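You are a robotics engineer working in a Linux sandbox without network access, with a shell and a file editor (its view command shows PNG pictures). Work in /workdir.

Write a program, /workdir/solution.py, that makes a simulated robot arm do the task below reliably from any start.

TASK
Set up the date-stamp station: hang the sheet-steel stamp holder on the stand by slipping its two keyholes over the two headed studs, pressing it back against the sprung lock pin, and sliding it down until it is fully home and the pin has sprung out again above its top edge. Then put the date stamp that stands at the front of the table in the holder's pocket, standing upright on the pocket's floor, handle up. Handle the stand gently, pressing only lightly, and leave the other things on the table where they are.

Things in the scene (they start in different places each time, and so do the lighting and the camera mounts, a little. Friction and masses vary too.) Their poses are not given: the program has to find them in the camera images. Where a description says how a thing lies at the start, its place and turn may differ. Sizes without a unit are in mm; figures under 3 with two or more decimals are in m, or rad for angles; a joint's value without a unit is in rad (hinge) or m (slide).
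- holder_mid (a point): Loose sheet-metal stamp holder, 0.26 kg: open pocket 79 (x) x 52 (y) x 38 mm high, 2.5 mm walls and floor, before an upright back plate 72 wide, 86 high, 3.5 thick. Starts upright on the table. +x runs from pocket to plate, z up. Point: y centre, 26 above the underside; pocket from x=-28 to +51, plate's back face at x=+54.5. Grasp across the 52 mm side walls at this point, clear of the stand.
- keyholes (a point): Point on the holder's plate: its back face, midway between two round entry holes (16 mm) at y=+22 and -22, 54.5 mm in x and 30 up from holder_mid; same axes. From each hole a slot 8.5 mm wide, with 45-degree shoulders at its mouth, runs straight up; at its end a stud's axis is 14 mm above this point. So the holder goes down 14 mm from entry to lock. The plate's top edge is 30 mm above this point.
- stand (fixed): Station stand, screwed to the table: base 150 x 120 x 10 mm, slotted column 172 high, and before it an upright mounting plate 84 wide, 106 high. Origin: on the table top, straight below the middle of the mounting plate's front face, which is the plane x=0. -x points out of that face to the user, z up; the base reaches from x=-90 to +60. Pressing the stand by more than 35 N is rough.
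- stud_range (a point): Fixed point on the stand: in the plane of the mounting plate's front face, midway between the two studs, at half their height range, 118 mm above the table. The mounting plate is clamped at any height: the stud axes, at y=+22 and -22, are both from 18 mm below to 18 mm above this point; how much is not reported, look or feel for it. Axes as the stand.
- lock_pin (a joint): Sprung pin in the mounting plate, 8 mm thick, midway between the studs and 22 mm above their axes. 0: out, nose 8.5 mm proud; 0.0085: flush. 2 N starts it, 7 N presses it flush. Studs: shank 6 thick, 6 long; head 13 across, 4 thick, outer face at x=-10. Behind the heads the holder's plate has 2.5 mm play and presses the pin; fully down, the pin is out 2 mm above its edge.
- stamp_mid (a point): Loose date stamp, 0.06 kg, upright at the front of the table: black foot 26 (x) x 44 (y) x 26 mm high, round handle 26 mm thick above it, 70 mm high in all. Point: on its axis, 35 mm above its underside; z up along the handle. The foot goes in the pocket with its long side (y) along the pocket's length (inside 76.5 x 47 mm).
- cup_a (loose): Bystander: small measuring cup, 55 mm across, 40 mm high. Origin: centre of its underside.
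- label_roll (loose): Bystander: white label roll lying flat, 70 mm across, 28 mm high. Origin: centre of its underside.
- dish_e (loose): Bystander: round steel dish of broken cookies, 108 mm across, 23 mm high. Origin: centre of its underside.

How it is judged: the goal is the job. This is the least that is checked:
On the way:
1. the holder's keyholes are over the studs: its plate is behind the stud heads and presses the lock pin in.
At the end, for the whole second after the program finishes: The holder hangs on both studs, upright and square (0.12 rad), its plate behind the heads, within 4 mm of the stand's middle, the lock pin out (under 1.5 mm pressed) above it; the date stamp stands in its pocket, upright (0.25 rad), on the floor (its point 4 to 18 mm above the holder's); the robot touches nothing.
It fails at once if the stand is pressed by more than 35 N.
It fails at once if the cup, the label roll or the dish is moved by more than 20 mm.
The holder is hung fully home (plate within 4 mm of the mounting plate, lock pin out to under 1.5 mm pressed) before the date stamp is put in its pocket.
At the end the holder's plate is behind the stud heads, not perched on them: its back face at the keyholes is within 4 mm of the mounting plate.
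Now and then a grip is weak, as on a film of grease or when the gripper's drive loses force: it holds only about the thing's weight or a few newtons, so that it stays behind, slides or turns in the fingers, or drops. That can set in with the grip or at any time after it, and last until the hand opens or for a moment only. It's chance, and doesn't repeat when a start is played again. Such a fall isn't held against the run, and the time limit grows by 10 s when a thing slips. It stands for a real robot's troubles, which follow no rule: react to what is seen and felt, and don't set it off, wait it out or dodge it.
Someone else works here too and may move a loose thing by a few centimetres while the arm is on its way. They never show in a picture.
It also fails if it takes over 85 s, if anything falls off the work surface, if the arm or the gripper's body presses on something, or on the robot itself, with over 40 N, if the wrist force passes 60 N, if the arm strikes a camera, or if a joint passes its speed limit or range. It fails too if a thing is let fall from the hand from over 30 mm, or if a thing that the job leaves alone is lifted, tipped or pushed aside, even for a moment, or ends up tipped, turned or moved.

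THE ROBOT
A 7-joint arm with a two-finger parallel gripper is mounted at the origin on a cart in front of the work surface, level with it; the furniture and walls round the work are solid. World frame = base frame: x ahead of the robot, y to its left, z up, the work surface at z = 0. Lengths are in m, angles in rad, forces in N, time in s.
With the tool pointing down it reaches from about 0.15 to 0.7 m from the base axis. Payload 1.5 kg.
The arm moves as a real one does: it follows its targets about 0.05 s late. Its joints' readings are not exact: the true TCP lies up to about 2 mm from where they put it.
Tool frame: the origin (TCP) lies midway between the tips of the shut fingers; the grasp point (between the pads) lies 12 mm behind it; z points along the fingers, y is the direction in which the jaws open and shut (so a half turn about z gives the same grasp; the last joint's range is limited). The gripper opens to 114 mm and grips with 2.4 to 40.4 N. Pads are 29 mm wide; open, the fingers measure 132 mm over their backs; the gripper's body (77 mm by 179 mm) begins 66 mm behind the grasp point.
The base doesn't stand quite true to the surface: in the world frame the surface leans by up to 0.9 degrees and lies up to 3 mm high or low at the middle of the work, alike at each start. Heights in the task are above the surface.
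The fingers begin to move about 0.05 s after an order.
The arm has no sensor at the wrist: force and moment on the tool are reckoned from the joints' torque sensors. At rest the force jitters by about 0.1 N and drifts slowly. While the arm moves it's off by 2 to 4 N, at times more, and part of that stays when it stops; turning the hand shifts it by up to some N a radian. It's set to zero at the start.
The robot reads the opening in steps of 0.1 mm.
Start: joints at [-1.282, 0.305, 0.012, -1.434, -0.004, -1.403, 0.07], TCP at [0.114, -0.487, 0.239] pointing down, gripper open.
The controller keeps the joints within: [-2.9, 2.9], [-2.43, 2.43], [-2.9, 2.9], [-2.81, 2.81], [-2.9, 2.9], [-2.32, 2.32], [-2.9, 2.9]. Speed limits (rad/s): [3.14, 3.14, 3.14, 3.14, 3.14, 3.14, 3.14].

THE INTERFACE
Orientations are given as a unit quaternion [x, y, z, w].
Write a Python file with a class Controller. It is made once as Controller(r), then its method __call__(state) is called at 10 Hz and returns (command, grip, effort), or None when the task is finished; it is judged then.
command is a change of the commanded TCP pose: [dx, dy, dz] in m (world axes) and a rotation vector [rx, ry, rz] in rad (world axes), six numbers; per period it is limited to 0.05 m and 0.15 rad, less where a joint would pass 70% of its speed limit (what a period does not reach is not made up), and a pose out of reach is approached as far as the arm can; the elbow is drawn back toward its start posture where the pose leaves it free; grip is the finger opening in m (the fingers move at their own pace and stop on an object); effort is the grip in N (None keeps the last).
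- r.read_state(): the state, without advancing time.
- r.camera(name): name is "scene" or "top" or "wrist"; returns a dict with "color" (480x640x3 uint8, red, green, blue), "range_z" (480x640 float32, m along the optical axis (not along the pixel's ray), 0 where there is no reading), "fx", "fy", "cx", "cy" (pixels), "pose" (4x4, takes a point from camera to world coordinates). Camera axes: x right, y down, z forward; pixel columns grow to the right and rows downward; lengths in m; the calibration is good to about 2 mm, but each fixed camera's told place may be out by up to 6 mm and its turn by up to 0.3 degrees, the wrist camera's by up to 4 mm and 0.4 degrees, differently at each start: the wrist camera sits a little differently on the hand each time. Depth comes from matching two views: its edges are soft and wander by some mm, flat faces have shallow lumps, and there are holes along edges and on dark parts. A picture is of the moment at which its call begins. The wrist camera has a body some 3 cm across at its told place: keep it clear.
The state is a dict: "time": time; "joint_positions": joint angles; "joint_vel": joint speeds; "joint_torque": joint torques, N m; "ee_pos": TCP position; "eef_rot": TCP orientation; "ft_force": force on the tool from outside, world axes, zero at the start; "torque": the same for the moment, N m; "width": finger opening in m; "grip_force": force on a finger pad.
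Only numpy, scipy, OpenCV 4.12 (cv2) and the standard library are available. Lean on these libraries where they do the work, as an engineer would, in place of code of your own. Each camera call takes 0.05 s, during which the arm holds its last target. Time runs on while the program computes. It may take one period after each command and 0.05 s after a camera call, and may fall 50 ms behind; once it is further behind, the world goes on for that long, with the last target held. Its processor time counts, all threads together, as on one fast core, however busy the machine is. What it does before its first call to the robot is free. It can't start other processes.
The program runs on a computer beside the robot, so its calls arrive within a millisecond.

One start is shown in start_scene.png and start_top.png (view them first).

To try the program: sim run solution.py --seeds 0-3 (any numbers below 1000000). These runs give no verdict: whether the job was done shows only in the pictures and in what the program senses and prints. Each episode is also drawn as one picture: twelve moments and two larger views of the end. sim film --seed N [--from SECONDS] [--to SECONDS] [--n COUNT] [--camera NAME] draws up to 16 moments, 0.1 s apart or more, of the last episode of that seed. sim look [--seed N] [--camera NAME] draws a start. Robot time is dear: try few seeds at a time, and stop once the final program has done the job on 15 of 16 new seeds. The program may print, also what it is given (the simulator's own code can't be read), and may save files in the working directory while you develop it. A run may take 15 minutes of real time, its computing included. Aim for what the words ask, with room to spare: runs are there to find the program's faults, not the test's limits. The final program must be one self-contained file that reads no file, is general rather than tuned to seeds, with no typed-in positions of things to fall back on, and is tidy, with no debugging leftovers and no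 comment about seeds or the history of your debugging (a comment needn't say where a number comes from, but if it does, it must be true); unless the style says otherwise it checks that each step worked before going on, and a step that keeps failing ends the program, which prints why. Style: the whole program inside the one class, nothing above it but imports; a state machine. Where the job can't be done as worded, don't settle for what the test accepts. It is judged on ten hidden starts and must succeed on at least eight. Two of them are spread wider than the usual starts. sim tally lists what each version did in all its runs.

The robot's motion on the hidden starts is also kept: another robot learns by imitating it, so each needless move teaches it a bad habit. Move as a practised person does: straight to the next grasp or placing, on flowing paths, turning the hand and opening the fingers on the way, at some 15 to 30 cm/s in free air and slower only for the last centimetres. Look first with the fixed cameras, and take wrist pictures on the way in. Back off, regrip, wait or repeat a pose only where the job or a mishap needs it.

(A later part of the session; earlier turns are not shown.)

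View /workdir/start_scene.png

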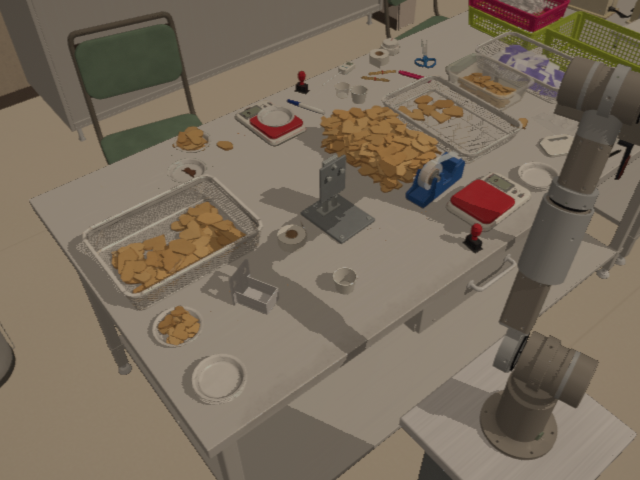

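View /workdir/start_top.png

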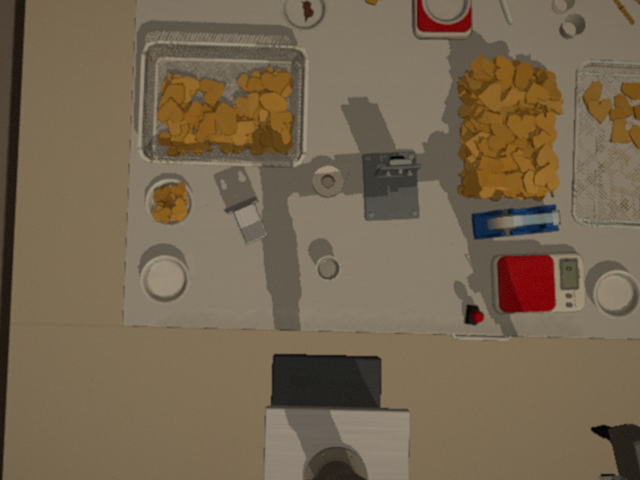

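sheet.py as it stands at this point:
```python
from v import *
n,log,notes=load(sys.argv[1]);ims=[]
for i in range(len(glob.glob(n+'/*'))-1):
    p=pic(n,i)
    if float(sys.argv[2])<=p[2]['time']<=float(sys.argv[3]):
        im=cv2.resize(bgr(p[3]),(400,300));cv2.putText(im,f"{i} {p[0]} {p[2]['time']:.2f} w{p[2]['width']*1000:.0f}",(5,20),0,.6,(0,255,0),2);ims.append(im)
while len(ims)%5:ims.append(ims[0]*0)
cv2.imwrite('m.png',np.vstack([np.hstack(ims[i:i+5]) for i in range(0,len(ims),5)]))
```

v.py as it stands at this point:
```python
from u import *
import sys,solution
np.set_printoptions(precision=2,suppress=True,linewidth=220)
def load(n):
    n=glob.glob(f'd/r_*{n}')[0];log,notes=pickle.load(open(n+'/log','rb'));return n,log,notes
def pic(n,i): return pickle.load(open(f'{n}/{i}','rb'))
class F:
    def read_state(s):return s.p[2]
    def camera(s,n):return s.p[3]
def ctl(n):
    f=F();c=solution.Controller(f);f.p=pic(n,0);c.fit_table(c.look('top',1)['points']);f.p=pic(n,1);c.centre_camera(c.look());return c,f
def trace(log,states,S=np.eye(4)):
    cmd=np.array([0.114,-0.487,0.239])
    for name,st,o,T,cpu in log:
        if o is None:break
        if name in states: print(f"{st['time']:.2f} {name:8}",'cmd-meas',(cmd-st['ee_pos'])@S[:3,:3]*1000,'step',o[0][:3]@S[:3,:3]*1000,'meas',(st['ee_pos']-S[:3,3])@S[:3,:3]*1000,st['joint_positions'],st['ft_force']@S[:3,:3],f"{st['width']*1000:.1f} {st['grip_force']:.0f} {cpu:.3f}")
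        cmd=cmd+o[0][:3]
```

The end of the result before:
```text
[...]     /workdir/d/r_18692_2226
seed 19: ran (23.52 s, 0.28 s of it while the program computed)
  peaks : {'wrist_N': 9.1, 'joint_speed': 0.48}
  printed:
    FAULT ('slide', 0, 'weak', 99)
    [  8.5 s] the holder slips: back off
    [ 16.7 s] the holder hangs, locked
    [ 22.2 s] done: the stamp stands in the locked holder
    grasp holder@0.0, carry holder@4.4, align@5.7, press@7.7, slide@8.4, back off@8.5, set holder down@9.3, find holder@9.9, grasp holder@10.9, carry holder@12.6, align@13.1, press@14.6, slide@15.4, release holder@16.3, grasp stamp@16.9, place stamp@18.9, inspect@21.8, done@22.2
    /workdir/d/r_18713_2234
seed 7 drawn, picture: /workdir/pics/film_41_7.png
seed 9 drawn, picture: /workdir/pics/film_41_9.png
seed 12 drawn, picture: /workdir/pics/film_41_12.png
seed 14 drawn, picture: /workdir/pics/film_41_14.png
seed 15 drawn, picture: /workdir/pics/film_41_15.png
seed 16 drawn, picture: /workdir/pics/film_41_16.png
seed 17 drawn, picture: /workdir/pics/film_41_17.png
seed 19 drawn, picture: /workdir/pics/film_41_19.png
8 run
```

```bash
cd /workdir; python3 sheet.py 2210 13 70; cp m.png a.png; python3 sheet.py 2226 13 70; python3 -c "
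import cv2,numpy as np
cv2.imwrite('m.png',np.vstack([cv2.imread('a.png'),cv2.imread('m.png')]))"; sim film --seed 14 --from 14.5 --to 31 --n 16; sim film --seed 17 --from 14 --to 29 --n 16;  python3 -c "
from v import *
for r,a,b in(('2210',14,31),('2226',13.8,29.5)):
  n,log,notes=load(r)
  for k,(name,st,o,T,cpu) in enumerate(log):
    if a<st['time']<b and (k%4==0 or np.linalg.norm(st['ft_force'])>9): print('%.1f'%st['time'],name[:5],st['ee_pos']*1000,R.from_quat(st['eef_rot']).as_matrix()[:,2],st['joint_positions'],st['ft_force'],'%.1f'%(st['width']*1000),(T[:3,3]-st['ee_pos'])*1000)
"
```

View /workdir/m.png

```text
picture: /workdir/pics/part_3_14.png
picture: /workdir/pics/part_4_17.png
14.4 repos [ 516.86 -159.85  158.7 ] [ 0.18 -0.12 -0.98] [-0.15  0.32 -0.05 -1.67 -0.09 -0.95  0.45] [ 0.49  1.24 -1.51] 67.5 [ 6.48 -3.81 -7.69]
14.8 repos [ 551.21 -175.16  134.66] [ 0.1  -0.06 -0.99] [-0.26  0.46  0.04 -1.51 -0.06 -1.06  0.15] [1.12 0.6  0.91] 56.0 [ 16.2   -7.33 -20.77]
15.2 repos [ 581.67 -192.16   85.35] [ 0.01 -0.   -1.  ] [-0.34  0.64  0.12 -1.34 -0.08 -1.16 -0.08] [-1.56  1.51  1.74] 56.0 [  2.27   2.6  -23.99]
15.4 repos [ 581.68 -197.64   59.02] [-0.   -0.01 -1.  ] [-0.34  0.67  0.11 -1.36 -0.09 -1.12 -0.09] [-7.69  1.1   7.26] 56.0 [  2.25   8.08 -23.16]
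15.5 repos [ 581.7  -198.77   46.29] [-0.   -0.01 -1.  ] [-0.33  0.69  0.11 -1.37 -0.09 -1.09 -0.09] [-6.43  0.7   6.6 ] 56.0 [  2.23   9.22 -18.93]
15.6 repos [ 580.79 -199.68   37.9 ] [-0.   -0.01 -1.  ] [-0.33  0.7   0.1  -1.38 -0.09 -1.07 -0.09] [-10.63   1.55  11.81] 56.0 [  3.14  10.12 -16.8 ]
15.7 repos [ 579.97 -200.73   31.75] [-0.01 -0.02 -1.  ] [-0.33  0.7   0.1  -1.38 -0.09 -1.06 -0.09] [-11.84   1.43  14.12] 56.0 [  3.96  11.17 -14.69]
15.8 repos [ 579.4  -201.53   27.29] [-0.01 -0.02 -1.  ] [-0.33  0.71  0.1  -1.39 -0.09 -1.05 -0.09] [-15.72   4.08  17.53] 56.0 [  4.53  11.97 -10.23]
15.9 repos [ 579.05 -203.16   25.18] [-0.01 -0.02 -1.  ] [-0.33  0.71  0.09 -1.39 -0.09 -1.05 -0.08] [-14.19  -0.3   15.35] 53.5 [ 4.89 13.61 -8.12]
16.0 repos [ 578.62 -208.2    24.87] [-0.01 -0.03 -1.  ] [-0.33  0.71  0.09 -1.39 -0.1  -1.04 -0.08] [-13.03  -4.96  14.65] 43.9 [ 5.31 18.64 -7.81]
16.1 repos [ 577.51 -211.07   22.78] [-0.01 -0.03 -1.  ] [-0.33  0.72  0.08 -1.39 -0.1  -1.04 -0.08] [-11.87  -9.25   9.29] 32.7 [ 6.42 21.52 -5.72]
16.2 repos [ 576.28 -209.93   20.65] [-0.01 -0.03 -1.  ] [-0.32  0.72  0.08 -1.39 -0.1  -1.04 -0.08] [-14.94 -10.62  10.61] 25.0 [ 7.65 20.37 -0.12]
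16.3 repos [ 576.23 -209.36   20.65] [-0.01 -0.04 -1.  ] [-0.32  0.72  0.07 -1.39 -0.1  -1.04 -0.07] [-14.64 -14.47   8.64] 25.0 [ 7.71 19.8   6.83]
16.4 repos [ 575.75 -205.4    20.83] [-0.02 -0.03 -1.  ] [-0.31  0.72  0.07 -1.39 -0.1  -1.04 -0.07] [-12.01 -11.59   3.9 ] 25.0 [ 8.18 15.84 17.06]
16.8 repos [ 591.71 -166.26   71.17] [ 0.    0.01 -1.  ] [-0.29  0.66  0.1  -1.34 -0.06 -1.14 -0.09] [ 1.05 -0.37 -1.35] 22.3 [-11.93 -20.69  22.3 ]
17.2 repos [ 573.1  -169.48  103.66] [ 0.01  0.01 -1.  ] [-0.33  0.59  0.14 -1.37 -0.08 -1.18 -0.35] [ 1.12 -0.06 -1.23] 22.3 [-16.87  -2.7    0.39]
17.6 repos [ 543.09 -152.44  103.74] [ 0.    0.01 -1.  ] [-0.36  0.51  0.21 -1.5  -0.1  -1.14 -0.74] [-0.37  1.07 -2.32] 22.3 [-14.57  -2.36   0.49]
18.0 repos [ 515.07 -138.24  103.12] [ 0.    0.01 -1.  ] [-0.38  0.45  0.25 -1.61 -0.11 -1.1  -1.13] [ 1.28 -0.26 -1.09] 22.3 [-10.1   -1.78  -6.36]
18.4 repos [ 504.56 -132.05   74.83] [ 0.  0. -1.] [-0.37  0.45  0.24 -1.69 -0.12 -1.01 -1.29] [-0.6  -0.68  0.78] 22.3 [ -3.75  -5.37 -21.27]
18.8 repos [ 503.07 -131.96   26.26] [-0.  0. -1.] [-0.34  0.52  0.2  -1.73 -0.12 -0.9  -1.29] [-1.18  0.82 -1.09] 22.3 [-2.25 -5.46 -8.3 ]
18.9 repos [ 504.07 -132.3    24.89] [ 0. -0. -1.] [-0.33  0.52  0.19 -1.73 -0.12 -0.9  -1.28] [-3.97  2.96 27.35] 22.2 [ -3.26  -5.12 -10.07]
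19.0 repos [ 506.15 -132.95   24.62] [ 0.01 -0.01 -1.  ] [-0.32  0.53  0.18 -1.73 -0.12 -0.89 -1.28] [-6.14  2.96 33.32] 22.2 [0. 0. 0.]
19.2 repos [ 506.73 -125.84   24.07] [ 0. -0. -1.] [-0.3   0.53  0.17 -1.73 -0.11 -0.89 -1.28] [ 0.97  1.53 -1.9 ] 34.5 [-0.64 -7.04 10.55]
19.6 repos [ 506.11 -129.31   64.19] [-0. -0. -1.] [-0.29  0.48  0.15 -1.68 -0.09 -0.99 -1.3 ] [-0.7   0.92 -1.1 ] 56.0 [-0.24 -3.32 27.09]
20.0 repos [ 506.2  -130.85  117.33] [ 0.02  0.   -1.  ] [-0.28  0.41  0.12 -1.62 -0.05 -1.1  -1.26] [ 0.28  0.99 -2.01] 56.0 [-3.29 -9.52  8.04]
20.4 repos [ 502.69 -146.29  127.09] [ 0.07  0.01 -1.  ] [-0.25  0.39  0.02 -1.63  0.01 -1.06 -0.96] [-0.11  0.31 -2.04] 56.0 [-5.65 -9.6  -0.2 ]
20.8 repos [ 496.25 -163.22  128.69] [ 0.12 -0.01 -0.99] [-0.21  0.36 -0.07 -1.67  0.06 -0.98 -0.61] [-0.16  0.43 -0.62] 56.0 [-5.1  -8.19 -0.29]
21.2 repos [ 490.27 -178.57  130.29] [ 0.17 -0.05 -0.98] [-0.16  0.35 -0.16 -1.71  0.08 -0.91 -0.23] [-0.12  0.67 -0.24] 56.0 [-4.7  -7.59 -0.45]
21.6 find  [ 486.86 -187.32  131.13] [ 0.19 -0.07 -0.98] [-0.13  0.34 -0.21 -1.73  0.07 -0.88  0.01] [-0.09  1.79 -0.85] 56.0 [0. 0. 0.]
22.0 find  [ 487.81 -180.78  139.53] [ 0.19 -0.07 -0.98] [-0.13  0.32 -0.19 -1.73  0.06 -0.9   0.03] [-0.59  0.49 -1.23] 70.0 [-0.95 -6.54  7.6 ]
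22.5 repos [ 488.76 -182.45  151.13] [ 0.18 -0.08 -0.98] [-0.14  0.31 -0.17 -1.71  0.04 -0.93  0.08] [-0.48  0.77 -0.69] 58.6 [ 0.1   0.77 -4.62]
22.9 repos [ 494.93 -166.49  139.69] [ 0.13 -0.08 -0.99] [-0.08  0.36 -0.21 -1.67  0.04 -0.97  0.45] [ 0.04 -0.41  0.82] 56.0 [ 0.29  2.65 -7.79]
23.3 repos [ 502.01 -147.42  124.19] [ 0.07 -0.06 -1.  ] [-0.02  0.43 -0.24 -1.61  0.07 -1.03  0.87] [ 0.21 -0.31  0.15] 56.0 [-0.1   2.36 -7.67]
23.7 repos [ 508.35 -129.87  104.75] [ 0.02 -0.01 -1.  ] [ 0.    0.5  -0.26 -1.57  0.13 -1.07  1.24] [-0.35 -1.31 -1.4 ] 56.0 [ -1.76  -2.05 -16.  ]
24.1 repos [ 511.3  -125.8    57.06] [ 0.01 -0.   -1.  ] [-0.02  0.56 -0.23 -1.61  0.15 -0.98  1.32] [-0.34  0.47 -0.49] 56.0 [ -4.37  -5.17 -20.08]
24.5 repos [ 508.78 -127.09   20.89] [ 0. -0. -1.] [-0.05  0.6  -0.2  -1.65  0.14 -0.9   1.33] [-0.54  0.25  0.82] 56.0 [-1.85 -3.89 -1.51]
24.9 repos [ 508.8  -126.62   14.57] [ 0. -0. -1.] [-0.06  0.6  -0.17 -1.66  0.12 -0.88  1.34] [-0.61  1.47  0.11] 56.0 [-1.87 -4.35 -3.59]
25.3 repos [ 508.57 -126.32    5.28] [ 0. -0. -1.] [-0.08  0.61 -0.15 -1.67  0.11 -0.86  1.35] [-0.72  1.27 -0.35] 56.0 [-1.64 -4.65 -0.3 ]
25.7 repos [ 504.09 -126.19    2.9 ] [-0.01  0.   -1.  ] [-0.09  0.61 -0.13 -1.68  0.09 -0.87  1.36] [-6.45  2.86  9.15] 32.6 [ 2.84 -4.79  2.08]
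25.8 repos [ 502.75 -126.45    2.85] [-0.01  0.   -1.  ] [-0.09  0.61 -0.12 -1.68  0.09 -0.87  1.37] [-8.74  2.9  10.37] 26.0 [ 4.18 -4.52  6.13]
26.1 repos [ 505.5  -125.07   18.71] [-0.01  0.   -1.  ] [-0.1   0.58 -0.11 -1.67  0.08 -0.9   1.38] [-0.03  1.39 -1.92] 25.9 [ 1.43 -5.9  26.27]
26.5 repos [ 507.49 -126.26   85.63] [ 0.  0. -1.] [-0.1   0.49 -0.11 -1.6   0.06 -1.05  1.43] [-0.12  0.37 -2.26] 25.9 [-3.   -7.28 15.46]
26.9 repos [ 506.89 -131.6    97.01] [ 0.01 -0.   -1.  ] [-0.09  0.48 -0.15 -1.59  0.08 -1.06  1.65] [-1.76  0.23 -0.96] 25.9 [ -6.05  -5.77 -17.18]
27.3 repos [ 502.95 -133.95   48.14] [ 0. -0. -1.] [-0.1   0.54 -0.14 -1.65  0.08 -0.95  1.68] [ 1.27  0.66 -1.88] 25.9 [ -2.12  -3.42 -16.62]
27.7 repos [ 502.44 -132.69   16.59] [ 0. -0. -1.] [-0.11  0.58 -0.11 -1.68  0.08 -0.88  1.69] [-1.54  0.24 -1.71] 25.9 [-1.61 -4.68 -0.93]
28.1 repos [ 502.67 -132.8    10.72] [ 0. -0. -1.] [-0.12  0.59 -0.1  -1.69  0.07 -0.87  1.69] [-1.56  0.63 -1.24] 25.9 [-1.84 -4.57 -3.46]
28.5 repos [ 502.49 -132.74    3.15] [ 0. -0. -1.] [-0.13  0.59 -0.09 -1.7   0.06 -0.85  1.7 ] [-1.97  2.1   7.7 ] 25.9 [0. 0. 0.]
28.9 repos [ 508.71 -131.73    3.96] [ 0.01 -0.01 -1.  ] [-0.13  0.59 -0.08 -1.7   0.05 -0.84  1.71] [ 2.44 -0.63 -1.57] 55.2 [-6.23 -0.98  9.19]
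29.3 repos [ 502.04 -127.39   42.42] [-0. -0. -1.] [-0.13  0.53 -0.07 -1.67  0.04 -0.94  1.72] [ 0.6   0.69 -2.08] 56.0 [ 0.41 -5.21 27.4 ]
29.7 repos [ 501.41 -131.24   96.75] [ 0.   -0.02 -1.  ] [-0.15  0.46 -0.05 -1.62  0.01 -1.05  1.65] [-0.17  1.88 -0.64] 56.0 [-1.45 -9.12 10.02]
30.1 repos [ 499.14 -145.46  111.5 ] [ 0.04 -0.06 -1.  ] [-0.2   0.4   0.01 -1.66 -0.06 -1.03  1.31] [-0.07  1.37 -1.61] 56.0 [ -4.15 -10.42   2.5 ]
30.5 repos [ 494.03 -161.04  118.83] [ 0.09 -0.08 -0.99] [-0.26  0.35  0.06 -1.72 -0.1  -0.96  0.9 ] [ 1.07  0.94 -0.66] 56.0 [ -4.01 -10.37   2.41]
30.9 repos [ 488.81 -177.09  126.24] [ 0.15 -0.09 -0.99] [-0.35  0.3   0.11 -1.77 -0.11 -0.9   0.44] [0.87 0.34 0.69] 56.0 [-3.52 -9.06  1.89]
14.3 repos [ 535.2  -137.5   184.62] [ 0.2   0.03 -0.98] [-0.24  0.32  0.01 -1.57  0.08 -1.06 -0.43] [-0.52 -0.29  1.41] 58.6 [ 0.15 -4.47 -6.64]
14.7 repos [ 537.84 -151.72  170.26] [ 0.17  0.05 -0.98] [-0.32  0.37  0.08 -1.54  0.07 -1.09 -0.78] [-1.79  0.69  1.56] 56.0 [  0.72  -6.68 -10.75]
15.1 repos [ 540.79 -171.35  150.81] [ 0.11  0.06 -0.99] [-0.4   0.43  0.15 -1.5   0.02 -1.13 -1.2 ] [-0.49 -1.54  0.38] 56.0 [  1.15  -4.36 -10.75]
15.5 repos [ 544.36 -188.7   131.39] [ 0.05  0.04 -1.  ] [-0.45  0.49  0.21 -1.46 -0.05 -1.16 -1.59] [-0.52 -1.79  1.23] 56.0 [  0.97  -4.3  -10.78]
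15.9 repos [ 547.13 -207.48  109.15] [ 0.01  0.   -1.  ] [-0.47  0.54  0.25 -1.44 -0.13 -1.17 -1.94] [ 0.18 -2.18  1.86] 56.0 [  0.56   2.36 -19.16]
16.3 repos [ 549.3  -209.21   59.08] [ 0.01 -0.   -1.  ] [-0.45  0.6   0.23 -1.48 -0.15 -1.07 -2.03] [ 1.1  -1.69  1.64] 56.0 [ -1.44   3.23 -21.06]
16.7 repos [ 549.3  -204.11   22.65] [ 0.  0. -1.] [-0.43  0.65  0.2  -1.51 -0.14 -0.99 -2.03] [ 1.46 -2.34  1.79] 56.0 [-1.44 -1.87 -2.23]
17.1 repos [ 548.69 -205.64   16.46] [ 0.  0. -1.] [-0.41  0.66  0.17 -1.51 -0.12 -0.98 -2.04] [-0.38 -2.22  1.75] 56.0 [-0.83 -0.35 -4.45]
17.5 repos [ 547.87 -206.48    7.11] [-0.  0. -1.] [-0.4   0.67  0.15 -1.52 -0.11 -0.96 -2.05] [ 0.12 -0.56  0.84] 56.0 [-0.01  0.49 -1.1 ]
17.9 repos [ 546.88 -205.41    5.34] [-0.  0. -1.] [-0.39  0.68  0.13 -1.52 -0.1  -0.96 -2.06] [-0.34 -0.94  1.21] 32.6 [ 0.98 -0.57  0.68]
18.3 repos [ 546.2  -205.18   20.3 ] [-0.01  0.   -1.  ] [-0.38  0.66  0.12 -1.5  -0.09 -1.   -2.07] [ 0.84 -1.79 -0.07] 25.4 [ 1.66 -0.81 25.72]
18.7 repos [ 548.06 -207.66   87.74] [-0.  0. -1.] [-0.37  0.59  0.11 -1.42 -0.06 -1.14 -2.05] [ 1.53 -0.42  0.42] 25.4 [-1.44 -5.92 14.2 ]
19.1 repos [ 545.75 -226.32  109.11] [ 0. -0. -1.] [-0.36  0.58  0.03 -1.37 -0.02 -1.18 -1.81] [-1.35 -1.7   0.72] 25.4 [ -2.83 -10.05  -5.94]
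19.5 repos [ 545.29 -245.03   90.68] [ 0.01 -0.   -1.  ] [-0.36  0.62 -0.01 -1.37  0.01 -1.14 -1.62] [-0.76 -1.75  1.02] 25.4 [ -3.6    1.05 -23.19]
19.9 repos [ 541.99 -243.37   36.54] [-0.  0. -1.] [-0.36  0.67 -0.01 -1.43  0.01 -1.04 -1.62] [ 0.83 -2.42  0.66] 25.4 [ -0.31  -0.61 -12.27]
20.3 repos [ 541.86 -243.91   16.29] [-0.  0. -1.] [-0.37  0.7  -0.   -1.45  0.   -1.   -1.61] [-0.71 -1.95  0.44] 25.4 [-0.18 -0.07 -1.45]
20.7 repos [ 542.55 -244.69   10.41] [ 0. -0. -1.] [-0.37  0.7   0.   -1.45 -0.   -0.98 -1.62] [-0.83 -0.03  6.93] 25.4 [ 0. -0.  0.]
20.9 repos [ 541.42 -245.01   10.59] [-0. -0. -1.] [-0.37  0.7   0.01 -1.45 -0.01 -0.98 -1.62] [-4.13 -1.16  9.61] 37.5 [1.11 0.33 9.82]
21.1 repos [ 530.78 -241.68   14.57] [-0.03  0.01 -1.  ] [-0.38  0.7   0.01 -1.46 -0.01 -1.02 -1.62] [-4.3  -1.41 -4.25] 55.0 [11.7  -2.98 29.17]
21.5 repos [ 542.02 -242.35   79.02] [-0.01  0.   -1.  ] [-0.38  0.63  0.02 -1.38 -0.01 -1.14 -1.61] [ 0.81 -1.41 -0.97] 56.0 [ 1.3  -0.13 22.22]
21.9 repos [ 547.61 -236.96  112.3 ] [ 0.03  0.01 -1.  ] [-0.35  0.59 -0.02 -1.36  0.04 -1.17 -1.37] [-1.05 -2.17  0.43] 56.0 [0.59 6.66 3.63]
22.3 repos [ 553.64 -222.39  118.21] [ 0.09  0.01 -1.  ] [-0.29  0.56 -0.1  -1.4   0.1  -1.11 -0.97] [-0.23 -0.86  0.89] 56.0 [0.32 6.42 3.23]
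22.7 repos [ 559.38 -207.85  123.79] [ 0.14 -0.01 -0.99] [-0.2   0.53 -0.17 -1.44  0.14 -1.04 -0.55] [-0.71 -1.48  1.03] 56.0 [0.34 6.22 3.17]
23.1 repos [ 565.32 -192.53  128.76] [ 0.17 -0.05 -0.98] [-0.11  0.52 -0.25 -1.47  0.15 -0.98 -0.15] [-0.69  0.17  1.94] 56.0 [-1.57  0.94  2.06]
23.5 find  [ 566.35 -188.83  130.23] [ 0.17 -0.06 -0.98] [-0.1   0.51 -0.23 -1.48  0.13 -0.98 -0.04] [ 0.37 -0.06  0.96] 67.3 [0.41 0.11 7.61]
23.9 repos [ 568.18 -189.33  149.18] [ 0.18 -0.06 -0.98] [-0.12  0.49 -0.2  -1.45  0.1  -1.02 -0.02] [-1.1  -1.22  1.06] 70.0 [-1.63 -0.15  0.11]
24.3 repos [ 567.51 -192.59  147.44] [ 0.17 -0.04 -0.98] [-0.19  0.48 -0.13 -1.45  0.08 -1.03 -0.19] [-0.39 -0.47  0.5 ] 56.0 [-4.01 -7.48 -5.82]
24.7 repos [ 562.57 -210.91  140.5 ] [ 0.14 -0.01 -0.99] [-0.32  0.5  -0.01 -1.43  0.05 -1.08 -0.61] [-0.03  0.27  1.52] 56.0 [-3.43 -4.28 -9.85]
25.1 repos [ 558.51 -225.84  129.58] [ 0.09  0.01 -1.  ] [-0.41  0.53  0.09 -1.39 -0.01 -1.14 -1.02] [-0.33 -0.35  0.39] 56.0 [-3.73 -4.48 -9.9 ]
25.5 repos [ 554.34 -241.04  118.62] [ 0.04  0.01 -1.  ] [-0.47  0.57  0.17 -1.36 -0.08 -1.19 -1.41] [-0.05 -1.8   1.82] 56.0 [ -3.69  -3.65 -12.19]
25.9 repos [ 555.31 -251.88  100.61] [ 0.02 -0.01 -1.  ] [-0.49  0.6   0.19 -1.36 -0.12 -1.17 -1.65] [-9.61  3.66 35.61] 55.9 [ -5.97   2.65 -22.97]
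26.3 repos [ 552.28 -247.1    77.96] [ 0.  0. -1.] [-0.47  0.63  0.17 -1.38 -0.11 -1.14 -1.65] [ 0.57 -2.13 -0.66] 21.3 [-2.93 -2.13 -0.32]
26.7 repos [ 550.72 -245.52   77.83] [-0.01  0.01 -1.  ] [-0.46  0.63  0.16 -1.38 -0.1  -1.15 -1.66] [-0.07 -3.33  1.13] 27.8 [ 1.26 -0.94 19.14]
27.1 repos [ 552.29 -246.64  133.07] [-0.  0. -1.] [-0.46  0.58  0.15 -1.3  -0.09 -1.27 -1.67] [ 1.74 -1.76 -0.5 ] 55.9 [-0.22  0.84 23.33]
27.5 repos [ 554.09 -241.14  169.72] [ 0.02  0.01 -1.  ] [-0.43  0.55  0.11 -1.25 -0.04 -1.33 -1.53] [-0.76 -1.18  0.81] 56.0 [ 0.1   5.07 -1.35]
27.9 repos [ 558.61 -227.95  161.34] [ 0.08  0.02 -1.  ] [-0.37  0.53  0.03 -1.31  0.03 -1.23 -1.14] [ 1.56 -2.33  1.69] 56.0 [-1.39  5.79 -4.44]
28.3 repos [ 561.73 -213.82  149.98] [ 0.13 -0.   -0.99] [-0.29  0.51 -0.06 -1.39  0.08 -1.12 -0.73] [-0.86 -2.41  1.82] 56.0 [-1.48  5.56 -4.55]
28.7 repos [ 564.87 -199.57  138.57] [ 0.17 -0.04 -0.98] [-0.19  0.5  -0.15 -1.46  0.1  -1.02 -0.3 ] [-0.   -0.46  0.99] 56.0 [-1.73  4.52 -4.04]
29.1 find  [ 567.76 -187.74  131.57] [ 0.19 -0.06 -0.98] [-0.13  0.5  -0.19 -1.5   0.1  -0.96 -0.02] [ 0.4  -0.28  0.48] 56.0 [0. 0. 0.]
```

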